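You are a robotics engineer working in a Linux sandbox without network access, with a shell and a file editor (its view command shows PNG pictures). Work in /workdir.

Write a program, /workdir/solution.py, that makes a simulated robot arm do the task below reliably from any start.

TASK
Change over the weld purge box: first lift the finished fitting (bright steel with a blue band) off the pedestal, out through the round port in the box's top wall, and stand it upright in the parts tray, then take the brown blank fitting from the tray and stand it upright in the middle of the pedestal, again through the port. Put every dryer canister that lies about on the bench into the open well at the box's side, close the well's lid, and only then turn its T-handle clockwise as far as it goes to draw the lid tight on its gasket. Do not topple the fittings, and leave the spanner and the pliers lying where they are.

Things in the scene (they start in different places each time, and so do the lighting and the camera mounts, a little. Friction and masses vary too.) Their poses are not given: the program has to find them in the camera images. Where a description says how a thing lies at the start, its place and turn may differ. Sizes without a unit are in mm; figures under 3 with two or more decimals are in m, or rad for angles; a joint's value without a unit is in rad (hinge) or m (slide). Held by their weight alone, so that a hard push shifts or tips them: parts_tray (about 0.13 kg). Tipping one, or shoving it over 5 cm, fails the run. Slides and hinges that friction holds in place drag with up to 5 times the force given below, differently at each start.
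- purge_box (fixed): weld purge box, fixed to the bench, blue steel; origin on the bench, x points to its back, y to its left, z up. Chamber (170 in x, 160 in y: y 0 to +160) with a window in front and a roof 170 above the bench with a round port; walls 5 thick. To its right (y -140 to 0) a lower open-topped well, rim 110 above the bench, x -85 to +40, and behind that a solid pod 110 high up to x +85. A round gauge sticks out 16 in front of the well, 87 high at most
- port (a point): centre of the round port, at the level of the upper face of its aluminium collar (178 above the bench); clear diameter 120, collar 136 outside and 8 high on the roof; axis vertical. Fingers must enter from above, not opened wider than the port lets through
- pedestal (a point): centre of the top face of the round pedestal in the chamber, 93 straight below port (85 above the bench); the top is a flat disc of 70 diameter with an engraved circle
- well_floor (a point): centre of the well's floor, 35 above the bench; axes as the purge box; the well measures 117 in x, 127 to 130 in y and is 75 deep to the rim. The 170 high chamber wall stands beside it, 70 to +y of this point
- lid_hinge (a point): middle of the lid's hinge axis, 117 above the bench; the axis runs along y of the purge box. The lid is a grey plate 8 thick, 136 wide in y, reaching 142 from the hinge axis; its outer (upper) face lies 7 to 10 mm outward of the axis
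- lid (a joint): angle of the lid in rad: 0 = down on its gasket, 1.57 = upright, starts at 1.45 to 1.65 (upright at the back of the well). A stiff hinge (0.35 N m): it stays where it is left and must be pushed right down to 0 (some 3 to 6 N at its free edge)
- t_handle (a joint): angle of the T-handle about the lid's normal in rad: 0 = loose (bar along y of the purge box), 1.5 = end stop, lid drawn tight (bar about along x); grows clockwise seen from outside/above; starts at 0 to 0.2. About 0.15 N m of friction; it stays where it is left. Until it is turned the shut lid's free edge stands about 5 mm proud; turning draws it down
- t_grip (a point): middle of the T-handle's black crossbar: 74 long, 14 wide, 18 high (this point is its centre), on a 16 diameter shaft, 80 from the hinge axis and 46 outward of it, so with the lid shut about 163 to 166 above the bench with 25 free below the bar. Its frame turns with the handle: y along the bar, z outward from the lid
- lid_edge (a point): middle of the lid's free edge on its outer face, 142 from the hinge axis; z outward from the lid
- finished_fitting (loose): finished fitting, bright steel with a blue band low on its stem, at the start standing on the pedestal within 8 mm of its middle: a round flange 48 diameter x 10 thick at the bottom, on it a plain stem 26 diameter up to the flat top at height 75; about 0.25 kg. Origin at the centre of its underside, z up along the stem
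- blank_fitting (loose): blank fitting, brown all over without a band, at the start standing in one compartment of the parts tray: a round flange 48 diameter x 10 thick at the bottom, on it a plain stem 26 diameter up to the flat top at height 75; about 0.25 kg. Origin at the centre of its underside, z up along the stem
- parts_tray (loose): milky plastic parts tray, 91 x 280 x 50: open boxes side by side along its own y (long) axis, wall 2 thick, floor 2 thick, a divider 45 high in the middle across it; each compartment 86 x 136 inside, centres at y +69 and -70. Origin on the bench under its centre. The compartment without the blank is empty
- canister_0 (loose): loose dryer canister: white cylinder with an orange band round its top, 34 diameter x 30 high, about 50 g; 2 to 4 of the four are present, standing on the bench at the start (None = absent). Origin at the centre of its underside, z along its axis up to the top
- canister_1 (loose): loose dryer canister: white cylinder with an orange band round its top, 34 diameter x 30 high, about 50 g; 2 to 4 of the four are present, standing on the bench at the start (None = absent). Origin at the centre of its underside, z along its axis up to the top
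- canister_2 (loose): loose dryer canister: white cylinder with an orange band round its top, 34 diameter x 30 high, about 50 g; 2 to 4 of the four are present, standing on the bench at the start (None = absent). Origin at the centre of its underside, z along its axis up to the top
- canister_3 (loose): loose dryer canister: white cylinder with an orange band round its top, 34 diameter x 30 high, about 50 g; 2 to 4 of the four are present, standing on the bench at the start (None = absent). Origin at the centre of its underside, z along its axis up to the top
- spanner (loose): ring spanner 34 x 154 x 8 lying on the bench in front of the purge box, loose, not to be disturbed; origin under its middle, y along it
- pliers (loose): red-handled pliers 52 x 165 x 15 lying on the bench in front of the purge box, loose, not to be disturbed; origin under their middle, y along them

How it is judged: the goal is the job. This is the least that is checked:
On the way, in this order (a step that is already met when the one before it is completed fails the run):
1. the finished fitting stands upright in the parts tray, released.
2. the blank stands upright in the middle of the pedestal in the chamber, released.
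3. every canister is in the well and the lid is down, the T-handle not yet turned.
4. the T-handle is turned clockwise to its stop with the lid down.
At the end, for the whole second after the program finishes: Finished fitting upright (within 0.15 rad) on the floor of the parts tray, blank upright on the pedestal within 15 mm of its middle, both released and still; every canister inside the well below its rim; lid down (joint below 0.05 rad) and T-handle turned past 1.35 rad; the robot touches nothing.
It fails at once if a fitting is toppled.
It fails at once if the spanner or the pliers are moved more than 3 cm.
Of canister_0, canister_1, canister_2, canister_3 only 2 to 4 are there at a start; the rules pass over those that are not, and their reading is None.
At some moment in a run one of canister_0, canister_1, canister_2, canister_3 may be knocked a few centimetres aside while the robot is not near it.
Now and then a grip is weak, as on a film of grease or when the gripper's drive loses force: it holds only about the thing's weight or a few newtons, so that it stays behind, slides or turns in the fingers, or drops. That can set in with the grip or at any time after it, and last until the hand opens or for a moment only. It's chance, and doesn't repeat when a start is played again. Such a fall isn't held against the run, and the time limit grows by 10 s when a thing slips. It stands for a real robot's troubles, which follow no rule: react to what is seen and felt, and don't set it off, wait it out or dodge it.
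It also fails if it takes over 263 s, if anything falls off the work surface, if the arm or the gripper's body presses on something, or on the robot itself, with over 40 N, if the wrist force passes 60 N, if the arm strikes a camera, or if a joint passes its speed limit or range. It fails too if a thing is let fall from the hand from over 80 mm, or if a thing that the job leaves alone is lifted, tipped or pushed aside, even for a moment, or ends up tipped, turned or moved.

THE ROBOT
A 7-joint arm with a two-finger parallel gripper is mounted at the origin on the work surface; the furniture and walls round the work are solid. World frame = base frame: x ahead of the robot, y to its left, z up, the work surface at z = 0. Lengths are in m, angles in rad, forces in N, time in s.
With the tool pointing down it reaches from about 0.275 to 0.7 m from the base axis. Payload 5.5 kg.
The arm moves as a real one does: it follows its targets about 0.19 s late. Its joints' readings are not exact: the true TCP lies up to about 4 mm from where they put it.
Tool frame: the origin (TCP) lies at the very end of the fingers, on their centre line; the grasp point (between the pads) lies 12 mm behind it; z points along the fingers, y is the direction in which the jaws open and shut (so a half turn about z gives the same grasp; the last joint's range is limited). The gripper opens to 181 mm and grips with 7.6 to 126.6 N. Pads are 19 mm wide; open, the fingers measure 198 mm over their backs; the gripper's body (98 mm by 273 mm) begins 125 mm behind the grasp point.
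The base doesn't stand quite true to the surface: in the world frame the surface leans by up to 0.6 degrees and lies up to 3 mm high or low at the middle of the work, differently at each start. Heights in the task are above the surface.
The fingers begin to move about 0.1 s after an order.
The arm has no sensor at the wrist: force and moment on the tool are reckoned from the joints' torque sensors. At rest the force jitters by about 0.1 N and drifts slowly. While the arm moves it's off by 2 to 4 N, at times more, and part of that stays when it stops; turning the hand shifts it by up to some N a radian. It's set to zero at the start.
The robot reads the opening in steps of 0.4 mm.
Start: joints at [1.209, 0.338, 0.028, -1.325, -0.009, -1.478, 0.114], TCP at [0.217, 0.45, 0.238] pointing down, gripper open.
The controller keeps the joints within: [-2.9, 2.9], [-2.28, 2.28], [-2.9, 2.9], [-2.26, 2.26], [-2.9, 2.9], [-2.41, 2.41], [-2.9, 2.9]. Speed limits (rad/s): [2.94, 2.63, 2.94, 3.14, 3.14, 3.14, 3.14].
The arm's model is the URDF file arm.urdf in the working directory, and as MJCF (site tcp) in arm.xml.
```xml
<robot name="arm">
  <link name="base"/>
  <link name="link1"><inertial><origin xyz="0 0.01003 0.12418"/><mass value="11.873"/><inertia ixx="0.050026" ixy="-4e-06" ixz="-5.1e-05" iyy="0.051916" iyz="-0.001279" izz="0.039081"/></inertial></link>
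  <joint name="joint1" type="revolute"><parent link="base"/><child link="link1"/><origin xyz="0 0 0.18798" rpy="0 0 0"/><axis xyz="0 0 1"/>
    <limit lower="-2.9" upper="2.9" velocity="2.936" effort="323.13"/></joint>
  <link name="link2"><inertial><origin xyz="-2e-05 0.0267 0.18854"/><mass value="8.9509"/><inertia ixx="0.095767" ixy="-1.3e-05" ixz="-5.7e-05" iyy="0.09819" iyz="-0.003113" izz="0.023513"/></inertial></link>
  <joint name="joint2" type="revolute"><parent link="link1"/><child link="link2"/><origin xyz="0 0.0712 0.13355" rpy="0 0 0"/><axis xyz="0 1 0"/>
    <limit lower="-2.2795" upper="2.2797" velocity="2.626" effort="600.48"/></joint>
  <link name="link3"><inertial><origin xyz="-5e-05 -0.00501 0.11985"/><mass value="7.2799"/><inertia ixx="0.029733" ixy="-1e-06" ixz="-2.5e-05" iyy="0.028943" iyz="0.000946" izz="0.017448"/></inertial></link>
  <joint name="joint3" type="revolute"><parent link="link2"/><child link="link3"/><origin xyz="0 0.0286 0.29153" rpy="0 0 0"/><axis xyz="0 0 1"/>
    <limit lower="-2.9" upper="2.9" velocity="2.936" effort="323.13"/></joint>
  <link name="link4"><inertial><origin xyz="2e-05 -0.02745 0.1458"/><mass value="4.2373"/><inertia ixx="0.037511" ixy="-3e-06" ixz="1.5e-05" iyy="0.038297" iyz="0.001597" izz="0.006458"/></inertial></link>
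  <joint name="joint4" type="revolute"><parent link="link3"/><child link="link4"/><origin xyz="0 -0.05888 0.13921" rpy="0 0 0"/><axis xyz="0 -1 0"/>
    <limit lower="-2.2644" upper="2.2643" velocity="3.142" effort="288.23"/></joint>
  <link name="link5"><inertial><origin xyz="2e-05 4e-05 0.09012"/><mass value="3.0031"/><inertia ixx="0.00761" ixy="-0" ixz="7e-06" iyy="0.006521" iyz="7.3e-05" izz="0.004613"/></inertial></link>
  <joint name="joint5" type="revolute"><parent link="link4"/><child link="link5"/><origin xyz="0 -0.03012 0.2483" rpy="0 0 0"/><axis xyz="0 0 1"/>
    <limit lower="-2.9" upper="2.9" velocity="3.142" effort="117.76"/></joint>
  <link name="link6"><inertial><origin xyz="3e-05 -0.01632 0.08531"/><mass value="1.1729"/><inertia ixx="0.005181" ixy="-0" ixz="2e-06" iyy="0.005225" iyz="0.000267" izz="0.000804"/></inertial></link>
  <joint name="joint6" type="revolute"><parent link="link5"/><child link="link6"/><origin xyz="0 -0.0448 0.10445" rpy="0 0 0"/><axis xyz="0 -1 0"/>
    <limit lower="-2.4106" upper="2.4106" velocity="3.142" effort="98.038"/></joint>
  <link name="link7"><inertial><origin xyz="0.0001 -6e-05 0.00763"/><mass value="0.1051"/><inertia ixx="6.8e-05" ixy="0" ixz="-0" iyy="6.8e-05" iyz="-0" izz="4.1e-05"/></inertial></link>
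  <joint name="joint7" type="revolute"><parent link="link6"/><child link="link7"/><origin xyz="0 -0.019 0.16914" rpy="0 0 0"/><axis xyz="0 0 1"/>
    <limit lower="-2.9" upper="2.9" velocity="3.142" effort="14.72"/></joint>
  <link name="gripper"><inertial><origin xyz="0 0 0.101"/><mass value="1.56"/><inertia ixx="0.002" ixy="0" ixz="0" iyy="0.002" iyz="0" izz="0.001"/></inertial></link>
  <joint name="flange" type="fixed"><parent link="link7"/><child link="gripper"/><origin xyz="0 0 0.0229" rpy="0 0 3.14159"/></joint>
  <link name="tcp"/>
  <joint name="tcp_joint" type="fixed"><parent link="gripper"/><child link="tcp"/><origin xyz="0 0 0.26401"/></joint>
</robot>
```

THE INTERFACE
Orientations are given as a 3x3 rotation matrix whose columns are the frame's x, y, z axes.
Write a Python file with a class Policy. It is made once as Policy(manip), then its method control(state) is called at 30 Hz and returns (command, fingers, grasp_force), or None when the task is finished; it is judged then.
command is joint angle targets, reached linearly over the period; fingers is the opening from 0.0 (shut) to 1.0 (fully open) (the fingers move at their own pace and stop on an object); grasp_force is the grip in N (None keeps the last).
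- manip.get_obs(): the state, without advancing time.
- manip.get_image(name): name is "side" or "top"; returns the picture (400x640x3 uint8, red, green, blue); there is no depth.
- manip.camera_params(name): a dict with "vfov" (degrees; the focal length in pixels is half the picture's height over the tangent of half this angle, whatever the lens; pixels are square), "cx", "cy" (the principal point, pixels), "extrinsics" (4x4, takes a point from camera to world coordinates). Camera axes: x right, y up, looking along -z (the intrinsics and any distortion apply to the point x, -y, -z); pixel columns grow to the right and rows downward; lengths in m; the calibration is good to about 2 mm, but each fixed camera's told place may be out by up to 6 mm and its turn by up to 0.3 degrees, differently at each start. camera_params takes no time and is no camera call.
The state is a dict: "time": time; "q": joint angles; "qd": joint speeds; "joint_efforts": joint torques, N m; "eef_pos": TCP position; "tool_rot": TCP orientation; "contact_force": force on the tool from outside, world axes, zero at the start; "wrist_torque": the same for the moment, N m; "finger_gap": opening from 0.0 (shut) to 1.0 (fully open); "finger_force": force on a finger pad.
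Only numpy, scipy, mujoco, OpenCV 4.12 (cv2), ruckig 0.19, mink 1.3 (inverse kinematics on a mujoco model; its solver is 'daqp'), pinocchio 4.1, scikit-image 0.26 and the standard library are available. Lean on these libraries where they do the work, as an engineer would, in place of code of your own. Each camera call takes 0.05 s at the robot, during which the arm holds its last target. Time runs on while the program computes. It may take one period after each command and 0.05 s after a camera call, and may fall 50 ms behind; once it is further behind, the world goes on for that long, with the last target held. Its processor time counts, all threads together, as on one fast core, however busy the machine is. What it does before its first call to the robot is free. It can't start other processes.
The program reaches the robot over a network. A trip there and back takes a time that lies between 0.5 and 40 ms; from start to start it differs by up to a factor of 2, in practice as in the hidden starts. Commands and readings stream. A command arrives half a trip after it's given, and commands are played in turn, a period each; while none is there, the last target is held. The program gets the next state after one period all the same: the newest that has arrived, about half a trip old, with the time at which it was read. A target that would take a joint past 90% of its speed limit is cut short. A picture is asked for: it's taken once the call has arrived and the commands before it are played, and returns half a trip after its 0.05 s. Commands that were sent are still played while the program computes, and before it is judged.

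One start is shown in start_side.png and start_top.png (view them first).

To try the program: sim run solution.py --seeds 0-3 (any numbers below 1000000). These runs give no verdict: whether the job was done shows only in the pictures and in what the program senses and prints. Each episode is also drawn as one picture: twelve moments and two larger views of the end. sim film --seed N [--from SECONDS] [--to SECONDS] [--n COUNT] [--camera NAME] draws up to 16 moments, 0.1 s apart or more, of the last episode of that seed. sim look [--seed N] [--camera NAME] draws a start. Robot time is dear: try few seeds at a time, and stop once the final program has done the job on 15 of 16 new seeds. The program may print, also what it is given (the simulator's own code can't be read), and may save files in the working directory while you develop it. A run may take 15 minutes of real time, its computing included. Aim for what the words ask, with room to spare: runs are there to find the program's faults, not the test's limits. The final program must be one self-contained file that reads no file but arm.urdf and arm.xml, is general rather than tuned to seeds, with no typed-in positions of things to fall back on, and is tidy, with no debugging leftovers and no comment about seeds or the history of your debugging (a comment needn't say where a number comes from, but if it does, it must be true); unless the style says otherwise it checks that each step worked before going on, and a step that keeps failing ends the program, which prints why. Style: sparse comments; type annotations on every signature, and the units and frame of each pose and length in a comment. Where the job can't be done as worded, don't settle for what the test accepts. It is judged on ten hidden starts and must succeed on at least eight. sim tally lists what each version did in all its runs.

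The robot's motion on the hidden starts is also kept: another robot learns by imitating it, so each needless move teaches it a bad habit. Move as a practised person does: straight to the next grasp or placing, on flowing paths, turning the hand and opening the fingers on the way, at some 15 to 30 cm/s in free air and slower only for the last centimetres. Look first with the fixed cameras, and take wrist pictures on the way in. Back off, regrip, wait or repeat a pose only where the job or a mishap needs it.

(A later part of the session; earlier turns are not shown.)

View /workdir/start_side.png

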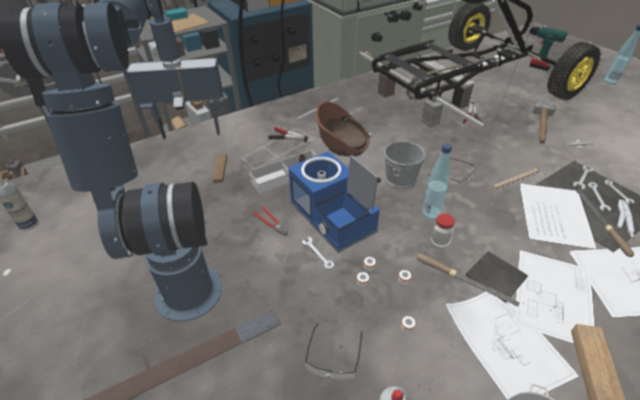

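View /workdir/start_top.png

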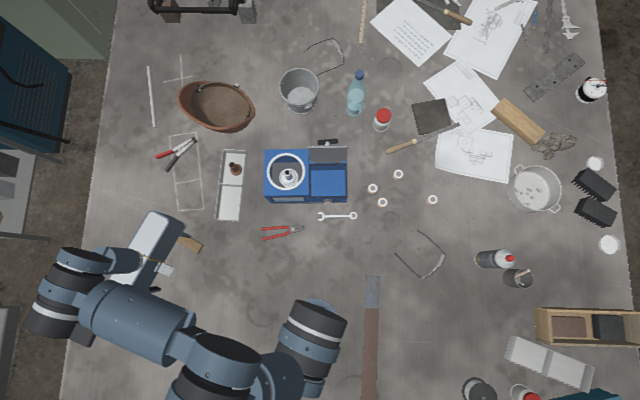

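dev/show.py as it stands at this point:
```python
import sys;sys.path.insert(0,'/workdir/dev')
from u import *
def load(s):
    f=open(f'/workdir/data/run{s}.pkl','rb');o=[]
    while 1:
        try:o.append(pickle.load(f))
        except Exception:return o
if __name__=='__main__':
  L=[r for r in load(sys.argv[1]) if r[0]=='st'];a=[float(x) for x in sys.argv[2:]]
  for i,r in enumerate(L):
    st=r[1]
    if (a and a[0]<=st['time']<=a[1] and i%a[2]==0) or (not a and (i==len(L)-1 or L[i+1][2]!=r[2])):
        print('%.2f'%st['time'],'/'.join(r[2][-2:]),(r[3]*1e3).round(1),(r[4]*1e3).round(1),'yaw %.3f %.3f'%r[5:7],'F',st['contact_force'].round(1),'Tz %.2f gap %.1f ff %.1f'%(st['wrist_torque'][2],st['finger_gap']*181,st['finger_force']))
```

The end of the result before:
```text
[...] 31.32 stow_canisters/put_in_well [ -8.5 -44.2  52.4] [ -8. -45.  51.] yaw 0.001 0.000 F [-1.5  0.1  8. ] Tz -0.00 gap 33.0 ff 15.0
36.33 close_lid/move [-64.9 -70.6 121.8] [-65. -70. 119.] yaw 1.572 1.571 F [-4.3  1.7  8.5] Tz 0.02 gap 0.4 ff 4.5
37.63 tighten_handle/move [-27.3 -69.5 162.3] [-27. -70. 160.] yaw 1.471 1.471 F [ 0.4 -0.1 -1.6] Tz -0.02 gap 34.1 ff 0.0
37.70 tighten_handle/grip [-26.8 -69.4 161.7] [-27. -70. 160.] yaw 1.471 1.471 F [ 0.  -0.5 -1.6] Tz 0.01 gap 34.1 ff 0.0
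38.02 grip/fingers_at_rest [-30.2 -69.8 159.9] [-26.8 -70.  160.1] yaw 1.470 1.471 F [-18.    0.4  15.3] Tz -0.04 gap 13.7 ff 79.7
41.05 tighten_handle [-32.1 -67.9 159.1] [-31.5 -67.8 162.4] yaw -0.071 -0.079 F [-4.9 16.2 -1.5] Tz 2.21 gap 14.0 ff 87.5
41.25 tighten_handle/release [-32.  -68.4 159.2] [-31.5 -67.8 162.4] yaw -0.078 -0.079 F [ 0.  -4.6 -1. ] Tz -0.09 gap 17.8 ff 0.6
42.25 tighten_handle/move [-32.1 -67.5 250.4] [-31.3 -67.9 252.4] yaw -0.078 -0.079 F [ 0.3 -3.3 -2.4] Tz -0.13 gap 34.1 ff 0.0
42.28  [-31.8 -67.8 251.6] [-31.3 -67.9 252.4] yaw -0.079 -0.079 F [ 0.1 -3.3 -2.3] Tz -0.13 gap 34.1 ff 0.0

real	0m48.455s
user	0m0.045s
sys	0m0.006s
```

View /workdir/pics/film_17_3.png

```bash
cd /workdir; python3 dev/show.py 3 2.7 3.7 1; python3 dev/show.py 3 5.9 6.7 1;python3 dev/show.py 3 18.1 19.2 1; python3 dev/show.py 3 33.2 41.3 3
```

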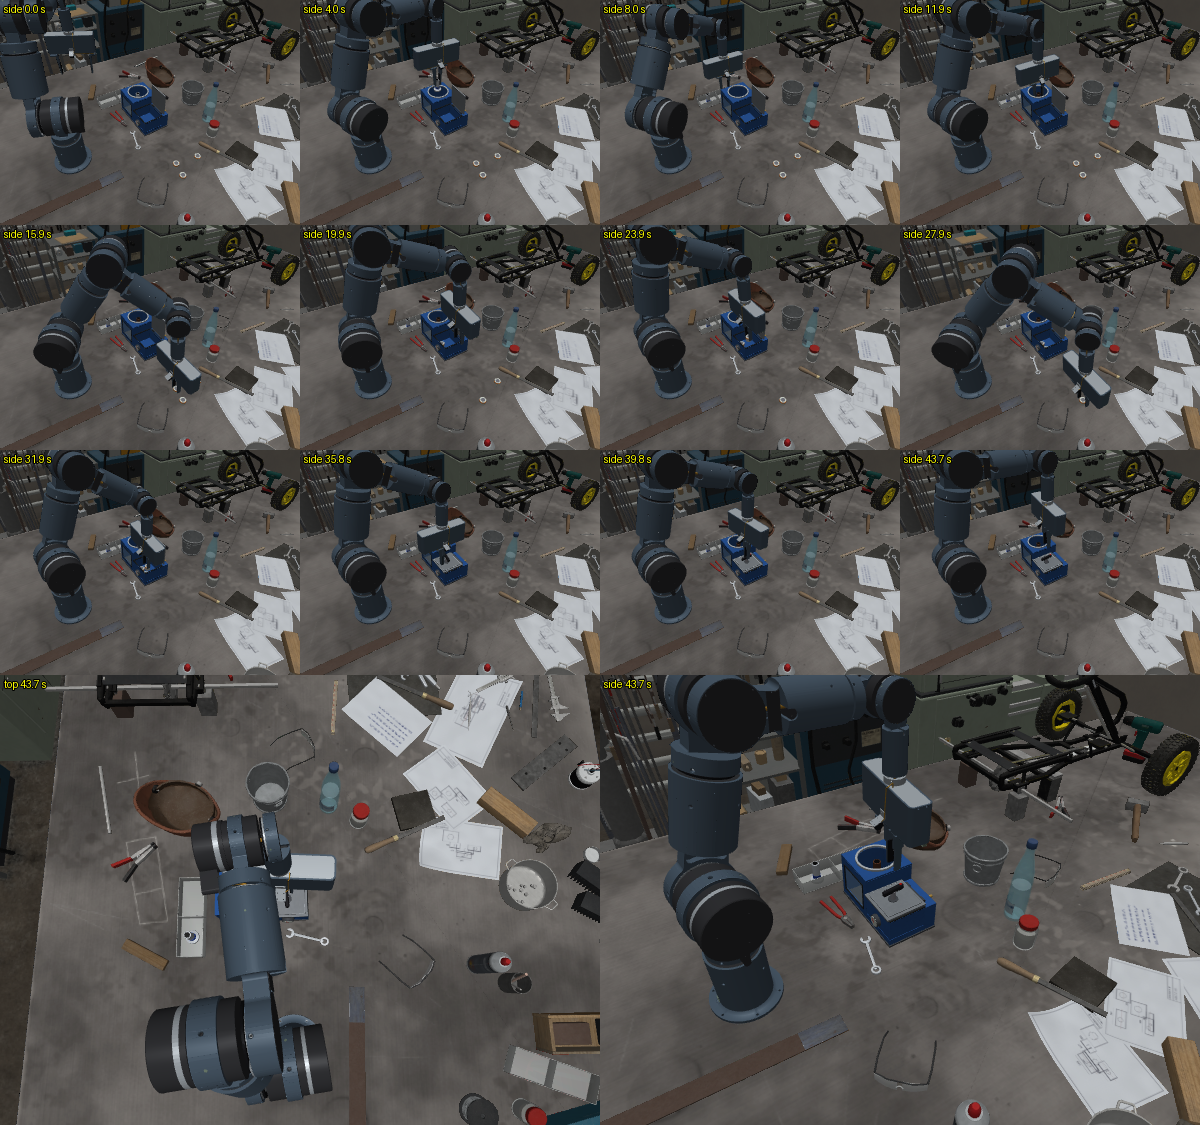

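```text
2.70 move_fitting/move [ -3.3  80.1 125.3] [ -3.5  79.6 121. ] yaw 1.558 1.556 F [-2.  -0.5 -2.7] Tz 0.06 gap 48.2 ff 0.0
2.73 move_fitting/move [ -3.3  80.1 124.1] [ -3.5  79.6 121. ] yaw 1.558 1.556 F [-1.6 -0.5 -2.2] Tz 0.06 gap 48.2 ff 0.0
2.77 move_fitting/move [ -3.3  80.1 123.4] [ -3.5  79.6 121. ] yaw 1.558 1.556 F [-1.6 -0.3 -2. ] Tz 0.06 gap 48.2 ff 0.0
2.80 move_fitting/move [ -3.1  80.1 122.9] [ -3.5  79.6 121. ] yaw 1.558 1.556 F [-1.3 -0.8 -1.6] Tz 0.05 gap 48.2 ff 0.0
2.83 move_fitting/grip [ -3.   80.  122.6] [ -3.5  79.6 121. ] yaw 1.557 1.556 F [-1.2 -0.8 -1.3] Tz 0.04 gap 48.2 ff 0.0
2.87 move_fitting/grip [ -3.   79.9 122.4] [ -3.5  79.6 121. ] yaw 1.557 1.556 F [-1.  -0.8 -1.1] Tz 0.04 gap 48.2 ff 0.0
2.90 grip/fingers_at_rest [ -3.2  79.6 122.4] [ -3.6  79.5 121.6] yaw 1.556 1.556 F [-0.9 -0.9 -1. ] Tz 0.03 gap 48.2 ff 0.0
3.08 grip/fingers_at_rest [ -3.2  79.5 122.3] [ -3.6  79.5 121.6] yaw 1.556 1.556 F [-0.8 -0.7 -1.4] Tz 0.03 gap 29.6 ff 0.0
3.12 grip/fingers_at_rest [ -3.2  79.6 122.2] [ -3.6  79.5 121.6] yaw 1.556 1.556 F [1.  0.8 4.3] Tz 0.01 gap 25.4 ff 22.1
3.15 grip/fingers_at_rest [ -3.2  79.6 122.2] [ -3.6  79.5 121.6] yaw 1.556 1.556 F [-1.6 -1.   7.3] Tz 0.01 gap 25.4 ff 22.0
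3.18 grip/fingers_at_rest [ -3.2  79.6 122.1] [ -3.6  79.5 121.6] yaw 1.556 1.556 F [-1.5 -1.1  8. ] Tz 0.00 gap 25.4 ff 22.0
3.22 carry_fitting/move [ -3.2  79.6 122.1] [ -3.6  79.5 123. ] yaw 1.556 1.556 F [-1.6 -1.2  8. ] Tz 0.01 gap 25.4 ff 22.0
3.25 carry_fitting/move [ -3.2  79.6 122.1] [ -3.6  79.5 124.4] yaw 1.556 1.556 F [-1.6 -1.1  7.9] Tz -0.00 gap 25.4 ff 22.0
3.28 carry_fitting/move [ -3.2  79.6 122.1] [ -3.6  79.5 126.2] yaw 1.556 1.556 F [-1.6 -1.2  7.9] Tz 0.00 gap 25.4 ff 22.0
3.32 carry_fitting/move [ -3.2  79.6 122.1] [ -3.6  79.5 129.7] yaw 1.556 1.556 F [-1.6 -1.1  8. ] Tz 0.00 gap 25.4 ff 22.0
3.35 carry_fitting/move [ -3.2  79.6 122.1] [ -3.6  79.5 134.2] yaw 1.556 1.556 F [-1.6 -1.1  8. ] Tz 0.00 gap 25.4 ff 22.0
3.38 carry_fitting/move [ -3.2  79.6 122.1] [ -3.6  79.5 139.7] yaw 1.556 1.556 F [-1.6 -1.2  8. ] Tz 0.01 gap 25.4 ff 22.0
3.42 carry_fitting/move [ -3.2  79.6 122.2] [ -3.6  79.4 146.2] yaw 1.556 1.556 F [ 1.6 -0.1  6. ] Tz 0.01 gap 25.4 ff 22.0
3.45 carry_fitting/move [ -4.   79.2 122.1] [ -3.5  79.4 153.7] yaw 1.556 1.556 F [3.1 0.9 4.6] Tz 0.01 gap 25.4 ff 22.0
3.48 carry_fitting/move [ -5.9  78.4 122.4] [ -3.5  79.4 161.9] yaw 1.556 1.556 F [ 0.3 -0.  -6.1] Tz -0.01 gap 25.4 ff 22.0
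3.52 carry_fitting/move [ -7.9  77.4 123.5] [ -3.5  79.4 170.2] yaw 1.556 1.556 F [-1.2 -1.3 -7.3] Tz -0.01 gap 25.4 ff 22.0
3.55 carry_fitting/move [ -9.2  76.8 126.1] [ -3.5  79.4 178.6] yaw 1.556 1.556 F [-2.5 -0.7 -7.2] Tz 0.03 gap 25.4 ff 22.0
3.58 carry_fitting/move [ -9.2  76.6 130.2] [ -3.5  79.4 186.9] yaw 1.556 1.556 F [-1.9 -0.2 -7.4] Tz 0.05 gap 25.4 ff 22.0
3.62 carry_fitting/move [ -8.7  76.6 135.5] [ -3.4  79.3 195.2] yaw 1.555 1.556 F [-1.4 -0.3 -7.6] Tz 0.07 gap 25.4 ff 22.0
3.65 carry_fitting/move [ -8.1  76.7 141.8] [ -3.4  79.3 203.6] yaw 1.555 1.556 F [-1.5 -0.8 -5.8] Tz 0.06 gap 25.4 ff 22.0
3.68 carry_fitting/move [ -7.6  76.8 148.8] [ -3.4  79.3 211.9] yaw 1.555 1.556 F [-1.2 -1.1 -6.4] Tz 0.04 gap 25.4 ff 22.0
5.92 carry_fitting/move [-130.7  271.9   60.5] [-133.   272.7   42.1] yaw 1.554 1.556 F [-1.3 -0.1 -5.6] Tz 0.05 gap 25.4 ff 22.0
5.95 carry_fitting/move [-130.9  272.1   57.4] [-133.   272.7   41.4] yaw 1.554 1.556 F [-0.2 -0.4 -5.3] Tz 0.02 gap 25.4 ff 22.0
5.98 carry_fitting/move [-131.2  272.2   54.3] [-133.   272.7   40.7] yaw 1.555 1.556 F [-0.3  0.2 -4.5] Tz 0.01 gap 25.4 ff 22.0
6.02 carry_fitting/move [-131.7  272.2   51.4] [-133.   272.7   40.1] yaw 1.555 1.556 F [-0.8  0.8 -4.8] Tz 0.04 gap 25.4 ff 22.0
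6.05 carry_fitting/move [-132.1  272.1   48.8] [-133.   272.7   39.4] yaw 1.555 1.556 F [-1.   1.  -4.7] Tz 0.05 gap 25.4 ff 22.0
6.08 carry_fitting/move [-132.5  272.1   46.6] [-133.1  272.7   38.7] yaw 1.556 1.556 F [-0.7  1.  -5.1] Tz 0.03 gap 25.4 ff 22.0
6.12 carry_fitting/move [-132.8  272.1   44.9] [-133.1  272.7   38.1] yaw 1.556 1.556 F [-0.9  1.2 -4.7] Tz 0.05 gap 25.4 ff 22.0
6.15 carry_fitting/move [-132.9  272.3   43.5] [-133.1  272.7   37.4] yaw 1.556 1.556 F [-0.8  1.  -4.2] Tz 0.03 gap 25.4 ff 22.0
6.18 carry_fitting/move [-133.   272.4   42.4] [-133.1  272.7   36.7] yaw 1.556 1.556 F [-0.5  1.  -4. ] Tz 0.02 gap 25.4 ff 22.0
6.22 carry_fitting/move [-132.9  272.6   41.5] [-133.1  272.7   36.1] yaw 1.556 1.556 F [-0.9  0.6 -3.9] Tz 0.04 gap 25.4 ff 22.0
6.25 carry_fitting/move [-132.9  272.8   40.8] [-133.1  272.7   35.4] yaw 1.557 1.556 F [-0.6  0.4 -3.3] Tz 0.02 gap 25.4 ff 22.0
6.28 carry_fitting/move [-132.9  272.9   40.1] [-133.1  272.7   34.7] yaw 1.557 1.556 F [-0.3  0.2 -3.3] Tz 0.02 gap 25.4 ff 22.0
6.32 carry_fitting/move [-132.8  273.1   39.4] [-133.1  272.7   34.1] yaw 1.557 1.556 F [-0.2  0.4 -3.4] Tz 0.01 gap 25.4 ff 22.0
6.35 move_fitting/release [-132.8  273.2   39.1] [-132.8  273.2   39.1] yaw 1.557 1.556 F [-10.2   0.2  44.1] Tz 0.04 gap 25.4 ff 22.0
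6.38 move_fitting/release [-132.8  273.3   38.9] [-132.8  273.2   39.1] yaw 1.557 1.556 F [-9.8 -2.9 47.8] Tz 0.04 gap 25.4 ff 22.0
6.42 move_fitting/release [-132.8  273.4   38.7] [-132.8  273.2   39.1] yaw 1.557 1.556 F [-11.8  -5.9  49.7] Tz 0.06 gap 25.4 ff 22.0
6.45 move_fitting/release [-132.8  273.4   38.6] [-132.8  273.2   39.1] yaw 1.557 1.556 F [-10.3  -3.5  44.5] Tz 0.00 gap 25.4 ff 22.0
6.48 move_fitting/release [-132.8  273.5   38.5] [-132.8  273.2   39.1] yaw 1.557 1.556 F [-2.3  1.   5.6] Tz 0.02 gap 25.8 ff 2.7
6.52 move_fitting/release [-132.6  273.7   38.4] [-132.8  273.2   39.1] yaw 1.557 1.556 F [0.3 1.3 1.1] Tz 0.03 gap 28.8 ff 0.0
6.55 move_fitting/move [-132.6  273.7   38.3] [-132.8  273.2   40. ] yaw 1.557 1.556 F [-1.3  0.  -0.7] Tz 0.03 gap 34.1 ff 0.0
6.58 move_fitting/move [-132.6  273.7   38.3] [-132.8  273.2   41.1] yaw 1.557 1.556 F [-1.   0.4 -0. ] Tz 0.04 gap 40.2 ff 0.0
6.62 move_fitting/move [-132.6  273.8   38.3] [-132.8  273.2   43.6] yaw 1.557 1.556 F [-0.4  0.8  0.7] Tz 0.04 gap 44.4 ff 0.0
6.65 move_fitting/move [-132.6  273.7   38.3] [-132.8  273.2   47.1] yaw 1.557 1.556 F [-0.6  0.8  0.4] Tz 0.04 gap 46.3 ff 0.0
6.68 move_fitting/move [-132.6  273.8   38.4] [-132.8  273.2   51.6] yaw 1.556 1.556 F [-0.8  0.7  0.3] Tz 0.03 gap 47.0 ff 0.0
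18.12 put_in_well/move [-49.1 -46.8  81.5] [-51.  -45.   57.3] yaw -0.001 0.000 F [ 0.9 -3.2 -0.8] Tz -0.16 gap 33.0 ff 15.0
18.16 put_in_well/move [-49.  -46.3  78.2] [-51.  -45.   54.4] yaw -0.001 0.000 F [ 1.4 -3.3 -0.6] Tz -0.15 gap 33.0 ff 15.0
18.19 put_in_well/move [-49.1 -45.8  74.9] [-51.  -45.   52.5] yaw -0.000 0.000 F [ 1.7 -4.2 -0.9] Tz -0.19 gap 33.0 ff 15.0
18.23 put_in_well/move [-49.3 -45.4  71.6] [-51.  -45.   51.6] yaw 0.001 0.000 F [ 1.3 -3.3 -0.7] Tz -0.17 gap 33.0 ff 15.0
18.26 put_in_well/move [-49.5 -44.9  68.2] [-51. -45.  51.] yaw 0.001 0.000 F [ 1.1 -3.4 -0.7] Tz -0.17 gap 33.0 ff 15.0
18.29 put_in_well/move [-49.7 -44.5  64.9] [-51. -45.  51.] yaw 0.002 0.000 F [ 1.4 -2.7 -1. ] Tz -0.14 gap 33.0 ff 15.0
18.32 put_in_well/move [-50.  -44.1  61.8] [-51. -45.  51.] yaw 0.002 0.000 F [ 1.7 -2.8 -1. ] Tz -0.14 gap 33.0 ff 15.0
18.36 put_in_well/move [-50.5 -43.9  58.9] [-51. -45.  51.] yaw 0.003 0.000 F [ 1.8 -2.3 -1.4] Tz -0.13 gap 33.0 ff 15.0
18.39 put_in_well/move [-50.9 -43.9  56.5] [-51. -45.  51.] yaw 0.002 0.000 F [ 1.  -2.8 -1.9] Tz -0.14 gap 33.0 ff 15.0
18.43 put_in_well/move [-51.3 -44.   54.6] [-51. -45.  51.] yaw 0.002 0.000 F [ 1.2 -3.3 -2.6] Tz -0.16 gap 33.0 ff 15.0
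18.46 put_in_well/move [-51.5 -44.2  53.2] [-51. -45.  51.] yaw 0.002 0.000 F [-1.  -1.1 10.1] Tz -0.04 gap 33.0 ff 15.0
18.49 stow_canisters/put_in_well [-51.2 -44.1  52.5] [-51.2 -44.1  52.5] yaw 0.001 0.000 F [-1.3  1.2 15.6] Tz 0.03 gap 33.0 ff 15.0
18.52 pick_canister/move [-50.6 -44.1  52. ] [-51.2 -44.1  53.8] yaw 0.002 0.000 F [-2.  -0.6 17.7] Tz -0.00 gap 33.0 ff 15.1
18.71 pick_canister/move [-50.8 -43.9  51.9] [-51.2 -44.1  55. ] yaw 0.002 0.000 F [ 1.  -2.7 -1.5] Tz -0.14 gap 37.9 ff 0.0
18.74 pick_canister/move [-50.9 -43.8  51.9] [-51.2 -44.1  57.2] yaw 0.002 0.000 F [ 0.9 -2.7 -1.5] Tz -0.13 gap 38.3 ff 0.0
18.77 pick_canister/move [-51.  -43.8  51.9] [-51.1 -44.1  60.6] yaw 0.002 0.000 F [ 0.9 -2.7 -1.6] Tz -0.13 gap 38.7 ff 0.0
18.81 pick_canister/move [-51.  -43.8  51.9] [-51.1 -44.1  65.1] yaw 0.002 0.000 F [ 1.  -2.7 -1.7] Tz -0.13 gap 38.7 ff 0.0
18.84 pick_canister/move [-51.  -43.8  51.9] [-51.1 -44.1  70.6] yaw 0.002 0.000 F [ 0.9 -2.6 -1.5] Tz -0.12 gap 39.1 ff 0.0
18.88 pick_canister/move [-51.2 -43.9  51.9] [-51.1 -44.1  77.1] yaw 0.002 0.000 F [ 2.6 -2.5 -1.7] Tz -0.14 gap 39.1 ff 0.0
18.91 pick_canister/move [-52.7 -43.9  52.1] [-51.1 -44.1  84.6] yaw 0.002 0.000 F [ 2.4 -3.  -1.9] Tz -0.16 gap 39.1 ff 0.0
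18.94 pick_canister/move [-55.3 -43.7  52.8] [-51.  -44.1  92.8] yaw 0.001 0.000 F [ 1.2 -2.7 -3.1] Tz -0.12 gap 39.1 ff 0.0
18.98 pick_canister/move [-57.7 -43.5  54.5] [-51.  -44.1 101.2] yaw -0.000 0.000 F [-0.6 -2.9 -3.9] Tz -0.11 gap 39.1 ff 0.0
19.01 pick_canister/move [-58.8 -43.   57.7] [-51.  -44.1 109.5] yaw -0.001 0.000 F [-1.3 -3.  -4.1] Tz -0.12 gap 39.1 ff 0.0
19.04 pick_canister/move [-58.8 -42.6  62.3] [-51.  -44.1 117.8] yaw -0.002 0.000 F [ 0.3 -2.  -3.3] Tz -0.10 gap 39.1 ff 0.0
19.07 pick_canister/move [-58.1 -42.4  68. ] [-50.9 -44.1 126.2] yaw -0.002 0.000 F [ 0.9 -2.1 -2.7] Tz -0.10 gap 39.1 ff 0.0
19.11 pick_canister/move [-57.4 -42.4  74.5] [-50.8 -44.5 134.5] yaw -0.002 0.000 F [ 0.1 -1.7 -2. ] Tz -0.08 gap 39.1 ff 0.0
19.14 pick_canister/move [-56.7 -42.3  81.7] [-50.3 -46.1 142.1] yaw -0.002 0.000 F [-0.  -2.4 -2.3] Tz -0.11 gap 39.1 ff 0.0
19.18 pick_canister/move [-56.1 -42.2  89.3] [-49.4 -48.7 148.3] yaw -0.002 0.000 F [ 0.4 -3.2 -2.5] Tz -0.15 gap 39.1 ff 0.0
33.20 close_lid/move [ 61.  -60.2 287.3] [ 91.4 -70.  268.1] yaw 1.410 1.570 F [-0.2 -0.3 -0.6] Tz 0.03 gap 0.4 ff 0.0
33.30 close_lid/move [ 77.1 -63.6 280.9] [ 91.4 -70.  249. ] yaw 1.494 1.571 F [ 1.9 -0.  -0.2] Tz 0.03 gap 0.4 ff 0.0
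33.40 close_lid/move [ 85.5 -64.5 269.6] [ 86.9 -70.  239.4] yaw 1.541 1.571 F [ 0.  -1.3 -0.5] Tz 0.04 gap 0.4 ff 0.0
33.50 close_lid/move [ 89.9 -64.  256.3] [ 78.2 -70.  239.3] yaw 1.563 1.571 F [-0.3  0.1 -1.4] Tz 0.05 gap 0.4 ff 0.0
33.60 close_lid/move [ 85.7 -66.2 242.6] [ 71.3 -70.  240.3] yaw 1.569 1.571 F [-0.1  0.3 -3.2] Tz 0.04 gap 0.4 ff 0.0
33.70 close_lid/move [ 79.1 -69.1 238.1] [ 64.3 -70.  240.8] yaw 1.569 1.571 F [-1.   0.7 -2.8] Tz 0.06 gap 0.4 ff 0.0
33.80 close_lid/move [ 73.2 -70.6 239. ] [ 57.  -70.  240.9] yaw 1.569 1.571 F [-0.   0.2 -1.6] Tz 0.01 gap 0.4 ff 0.0
33.90 close_lid/move [ 66.7 -70.4 239.7] [ 46.2 -70.  240.2] yaw 1.569 1.571 F [-0.8  0.2 -1. ] Tz 0.03 gap 0.4 ff 0.0
34.00 close_lid/move [ 60.2 -70.4 239.7] [ 31.6 -70.  237.8] yaw 1.570 1.571 F [7.3 0.5 6.4] Tz 0.03 gap 0.4 ff 3.9
34.10 close_lid/move [ 51.6 -70.4 239.3] [ 17.2 -70.  233.6] yaw 1.571 1.571 F [9.3 0.6 9. ] Tz -0.03 gap 0.4 ff 4.5
34.20 close_lid/move [ 38.6 -70.4 237.5] [  3.4 -70.  227.7] yaw 1.572 1.571 F [ 6.9  0.1 10.1] Tz -0.01 gap 0.4 ff 4.5
34.30 close_lid/move [ 24.7 -70.4 234.6] [ -9.6 -70.  220.2] yaw 1.574 1.571 F [6.1 0.7 7.9] Tz -0.01 gap 0.4 ff 4.3
34.40 close_lid/move [ 10.8 -70.3 229.8] [-21.5 -70.  211.2] yaw 1.574 1.571 F [ 3.1  0.9 11. ] Tz 0.03 gap 0.4 ff 4.3
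34.50 close_lid/move [ -2.6 -70.3 223.2] [-32.3 -70.  200.7] yaw 1.574 1.571 F [2.7 0.9 9.3] Tz -0.01 gap 0.4 ff 4.2
34.60 close_lid/move [-15.1 -70.3 214.8] [-41.8 -70.  189.1] yaw 1.574 1.571 F [0.7 0.9 9.2] Tz 0.01 gap 0.4 ff 4.1
34.70 close_lid/move [-26.5 -70.3 204.9] [-49.7 -70.  176.4] yaw 1.574 1.571 F [ 0.   0.5 10.8] Tz -0.04 gap 0.4 ff 4.0
34.80 close_lid/move [-36.7 -70.3 193.8] [-56.1 -70.  162.8] yaw 1.574 1.571 F [-1.3  1.5 10.5] Tz -0.03 gap 0.4 ff 4.0
34.90 close_lid/move [-45.6 -70.3 181.5] [-60.8 -70.  148.6] yaw 1.574 1.571 F [-3.3  0.3  9.8] Tz -0.02 gap 0.4 ff 3.9
35.00 close_lid/move [-52.9 -70.3 168.2] [-63.3 -70.  136.7] yaw 1.574 1.571 F [-5.7  0.2  9. ] Tz 0.02 gap 0.4 ff 3.9
35.10 close_lid/move [-58.5 -70.2 154.6] [-64.1 -70.  130.6] yaw 1.574 1.571 F [-5.3  1.3  8.2] Tz 0.02 gap 0.4 ff 3.7
35.20 close_lid/move [-61.6 -70.2 144.1] [-64.3 -70.  127.6] yaw 1.574 1.571 F [-3.6  1.2  6.6] Tz 0.00 gap 0.4 ff 3.6
35.30 close_lid/move [-63.1 -70.3 137.4] [-64.5 -70.  125.6] yaw 1.574 1.571 F [-5.6  1.   6.8] Tz 0.05 gap 0.4 ff 3.5
35.40 close_lid/move [-63.8 -70.4 132.7] [-64.7 -70.  123.6] yaw 1.574 1.571 F [-5.4  1.4  6.9] Tz 0.04 gap 0.4 ff 3.5
35.50 close_lid/move [-64.2 -70.5 129.6] [-64.8 -70.  121.6] yaw 1.574 1.571 F [-6.   1.1  7. ] Tz 0.05 gap 0.4 ff 3.5
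35.60 close_lid/move [-64.4 -70.5 127.3] [-65.  -70.  119.6] yaw 1.573 1.571 F [-5.3  1.4  6.7] Tz 0.02 gap 0.4 ff 3.5
35.70 close_lid/move [-64.6 -70.6 125.2] [-65. -70. 119.] yaw 1.573 1.571 F [-5.2  1.   7.4] Tz 0.01 gap 0.4 ff 3.5
35.80 close_lid/move [-64.8 -70.6 123.3] [-65. -70. 119.] yaw 1.573 1.571 F [-4.1  1.3  6.6] Tz 0.00 gap 0.4 ff 3.5
35.90 close_lid/move [-64.8 -70.6 122.3] [-65. -70. 119.] yaw 1.573 1.571 F [-3.9  1.5  7.6] Tz 0.00 gap 0.4 ff 4.0
36.00 close_lid/move [-64.9 -70.6 122. ] [-65. -70. 119.] yaw 1.573 1.571 F [-4.3  1.7  8.2] Tz 0.01 gap 0.4 ff 4.3
36.10 close_lid/move [-64.8 -70.6 121.9] [-65. -70. 119.] yaw 1.573 1.571 F [-4.3  1.6  8.4] Tz 0.01 gap 0.4 ff 4.5
36.20 close_lid/move [-64.9 -70.5 121.9] [-65. -70. 119.] yaw 1.573 1.571 F [-4.4  1.7  8.5] Tz 0.02 gap 0.4 ff 4.5
36.30 close_lid/move [-64.9 -70.6 121.8] [-65. -70. 119.] yaw 1.572 1.571 F [-4.3  1.7  8.5] Tz 0.03 gap 0.4 ff 4.5
36.40 tighten_handle/move [-64.9 -70.6 121.8] [-65.  -70.  121.2] yaw 1.572 1.571 F [-4.3  1.7  8.6] Tz 0.03 gap 0.4 ff 4.5
36.50 tighten_handle/move [-64.9 -70.6 121.8] [-65.  -70.  131.5] yaw 1.572 1.571 F [-4.2  1.8  8.7] Tz 0.03 gap 0.4 ff 4.6
36.60 tighten_handle/move [-65.2 -70.6 121.9] [-64.9 -70.  151. ] yaw 1.572 1.571 F [8.3 1.8 8.2] Tz 0.00 gap 0.4 ff 4.1
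36.70 tighten_handle/move [-70.  -71.2 126.2] [-64.9 -70.  174.8] yaw 1.572 1.571 F [-1.3  0.2 -3.3] Tz 0.02 gap 0.4 ff 0.0
36.80 tighten_handle/move [-70.8 -71.3 141.4] [-60.9 -70.  190. ] yaw 1.572 1.560 F [-1.1  0.1 -2. ] Tz 0.04 gap 0.4 ff 0.0
36.90 tighten_handle/move [-68.4 -71.  162.2] [-47.  -70.  195.1] yaw 1.570 1.524 F [-1.6 -0.5 -0. ] Tz 0.05 gap 4.2 ff 0.0
37.00 tighten_handle/move [-63.1 -70.6 180. ] [-31.9 -70.  191. ] yaw 1.559 1.484 F [-1.  -0.8 -1.5] Tz 0.00 gap 22.4 ff 0.0
37.10 tighten_handle/move [-51.2 -70.  191.5] [-27.1 -70.  179.7] yaw 1.531 1.471 F [-0.1  0.   0.5] Tz -0.02 gap 32.6 ff 0.0
37.20 tighten_handle/move [-38.3 -69.8 191.4] [-27.  -70.  170.6] yaw 1.502 1.471 F [1.  0.7 0.7] Tz 0.05 gap 33.8 ff 0.0
37.30 tighten_handle/move [-34.7 -69.9 181.6] [-27. -70. 162.] yaw 1.484 1.471 F [-1.3 -0.3 -1.7] Tz 0.00 gap 34.1 ff 0.0
37.40 tighten_handle/move [-27.5 -69.2 174. ] [-27. -70. 160.] yaw 1.476 1.471 F [ 0.9 -0.3 -0.7] Tz 0.02 gap 34.1 ff 0.0
37.50 tighten_handle/move [-26.3 -69.2 167. ] [-27. -70. 160.] yaw 1.473 1.471 F [ 0.6  0.3 -1.4] Tz -0.01 gap 34.1 ff 0.0
37.60 tighten_handle/move [-27.3 -69.5 162.9] [-27. -70. 160.] yaw 1.471 1.471 F [-0.  -0.3 -1.6] Tz -0.00 gap 34.1 ff 0.0
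37.70 tighten_handle/grip [-26.8 -69.4 161.7] [-27. -70. 160.] yaw 1.471 1.471 F [ 0.  -0.5 -1.6] Tz 0.01 gap 34.1 ff 0.0
37.95 grip/fingers_at_rest [-30.  -69.8 160.1] [-26.8 -70.  160.1] yaw 1.470 1.471 F [-22.8   0.7  16.1] Tz -0.08 gap 13.7 ff 79.7
38.05 tighten_handle [-30.2 -69.8 159.9] [-27.  -70.  160.2] yaw 1.470 1.457 F [-18.    0.6  15.3] Tz -0.05 gap 13.7 ff 79.7
38.15 tighten_handle [-30.2 -69.8 159.9] [-27.4 -70.  160.7] yaw 1.469 1.413 F [-18.    0.5  15.3] Tz -0.02 gap 13.7 ff 79.7
38.25 tighten_handle [-30.2 -69.8 159.9] [-27.9 -70.  161.1] yaw 1.454 1.318 F [-18.1   1.7  15.5] Tz 0.17 gap 13.7 ff 79.7
38.35 tighten_handle [-30.2 -69.8 160. ] [-28.3 -70.  161.5] yaw 1.411 1.218 F [-17.7   1.9  14.6] Tz 0.14 gap 13.7 ff 79.7
38.45 tighten_handle [-30.2 -69.8 159.9] [-28.8 -70.  161.9] yaw 1.339 1.118 F [-19.2   1.8  14.8] Tz 0.17 gap 13.7 ff 79.7
38.55 tighten_handle [-30.2 -69.8 159.9] [-29.3 -70.  162.3] yaw 1.250 1.018 F [-19.2   1.   14.2] Tz 0.12 gap 13.7 ff 79.7
38.65 tighten_handle [-30.3 -69.6 159.9] [-29.8 -70.  162.7] yaw 1.155 0.918 F [-19.7   1.6  14.9] Tz 0.13 gap 13.7 ff 79.7
38.75 tighten_handle [-30.4 -69.7 160. ] [-30.3 -69.9 163. ] yaw 1.057 0.818 F [-17.5   1.8   9.9] Tz 0.12 gap 13.7 ff 79.7
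38.85 tighten_handle [-30.5 -70.  160.1] [-30.7 -69.9 163.2] yaw 0.958 0.718 F [-14.2   2.3   7. ] Tz 0.13 gap 13.7 ff 79.7
38.95 tighten_handle [-30.6 -70.  160.1] [-31.  -69.9 163.3] yaw 0.858 0.618 F [-13.1   3.9   4.3] Tz 0.19 gap 13.7 ff 79.7
39.05 tighten_handle [-30.6 -70.1 160.2] [-31.3 -69.9 163.3] yaw 0.759 0.518 F [-10.6   3.1   2.1] Tz 0.14 gap 13.7 ff 79.7
39.15 tighten_handle [-30.7 -70.2 160.2] [-31.4 -69.9 163.3] yaw 0.659 0.418 F [-8.   3.2 -0.4] Tz 0.13 gap 13.7 ff 79.7
39.25 tighten_handle [-30.8 -70.2 160.3] [-31.6 -69.9 163.3] yaw 0.559 0.318 F [-6.3  3.5 -2.9] Tz 0.14 gap 13.7 ff 79.7
39.35 tighten_handle [-31.2 -70.3 160.1] [-31.6 -69.8 163.3] yaw 0.460 0.221 F [ 0.2  4.6 -6.5] Tz 0.17 gap 13.7 ff 79.7
39.45 tighten_handle [-31.2 -70.3 160.2] [-31.6 -69.8 163.2] yaw 0.360 0.163 F [ 1.4  3.9 -9.2] Tz 0.14 gap 13.7 ff 79.7
39.55 tighten_handle [-31.3 -70.3 160.2] [-31.6 -69.7 163. ] yaw 0.270 0.140 F [ 1.6  3.6 -9.4] Tz 0.11 gap 13.7 ff 79.7
39.65 tighten_handle [-31.3 -70.3 160.2] [-31.6 -69.7 162.9] yaw 0.205 0.119 F [ 1.3  3.5 -9.7] Tz 0.10 gap 13.7 ff 79.7
39.75 tighten_handle [-31.3 -70.3 160.1] [-31.6 -69.7 162.7] yaw 0.165 0.098 F [ 1.4  3.  -9.7] Tz 0.09 gap 13.7 ff 79.7
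39.85 tighten_handle [-31.5 -70.3 159.7] [-31.6 -69.7 162.6] yaw 0.135 0.076 F [ 1.5  3.  -7.9] Tz 0.07 gap 13.7 ff 79.7
39.95 tighten_handle [-31.6 -70.3 159.6] [-31.6 -69.7 162.5] yaw 0.111 0.055 F [ 0.5  2.8 -6.7] Tz 0.06 gap 13.7 ff 79.7
40.05 tighten_handle [-31.7 -70.4 159.4] [-31.6 -69.7 162.4] yaw 0.088 0.033 F [ 1.   2.9 -6.2] Tz 0.06 gap 13.7 ff 79.7
40.15 tighten_handle [-31.7 -70.2 159.3] [-31.6 -69.6 162.4] yaw 0.067 0.012 F [ 0.4  7.6 -5.8] Tz 0.55 gap 13.7 ff 80.0
40.25 tighten_handle [-31.8 -70.1 159.2] [-31.6 -69.3 162.4] yaw 0.047 -0.010 F [-0.1 12.5 -4.7] Tz 1.08 gap 13.7 ff 80.9
40.35 tighten_handle [-31.8 -69.8 159.1] [-31.6 -69.  162.4] yaw 0.026 -0.031 F [-0.7 15.6 -4.7] Tz 1.49 gap 13.7 ff 82.0
40.45 tighten_handle [-32.  -69.5 159. ] [-31.6 -68.6 162.4] yaw 0.004 -0.052 F [-1.9 14.9 -2.6] Tz 1.57 gap 13.7 ff 82.8
40.55 tighten_handle [-31.9 -69.  159.1] [-31.5 -68.2 162.4] yaw -0.016 -0.071 F [-2.1 15.4 -3.4] Tz 1.84 gap 13.7 ff 84.0
40.65 tighten_handle [-31.9 -68.6 159.2] [-31.5 -67.8 162.4] yaw -0.037 -0.079 F [-2.7 17.3 -3.4] Tz 2.13 gap 13.7 ff 85.7
40.75 tighten_handle [-32.1 -68.4 159.1] [-31.5 -67.8 162.4] yaw -0.055 -0.079 F [-4.6 15.8 -1.9] Tz 2.04 gap 14.0 ff 86.0
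40.85 tighten_handle [-32.1 -68.1 159.1] [-31.5 -67.8 162.4] yaw -0.065 -0.079 F [-5.1 16.6 -1.3] Tz 2.16 gap 14.0 ff 87.0
40.95 tighten_handle [-32.1 -68.  159.1] [-31.5 -67.8 162.4] yaw -0.070 -0.079 F [-5.  16.3 -1.6] Tz 2.19 gap 14.0 ff 87.3
41.05 tighten_handle [-32.1 -67.9 159.1] [-31.5 -67.8 162.4] yaw -0.071 -0.079 F [-4.9 16.2 -1.5] Tz 2.21 gap 14.0 ff 87.5
41.15 tighten_handle/release [-32.1 -67.9 159.1] [-31.5 -67.8 162.4] yaw -0.072 -0.079 F [-5.  16.2 -1.5] Tz 2.22 gap 14.0 ff 87.6
41.25 tighten_handle/release [-32.  -68.4 159.2] [-31.5 -67.8 162.4] yaw -0.078 -0.079 F [ 0.  -4.6 -1. ] Tz -0.09 gap 17.8 ff 0.6
```

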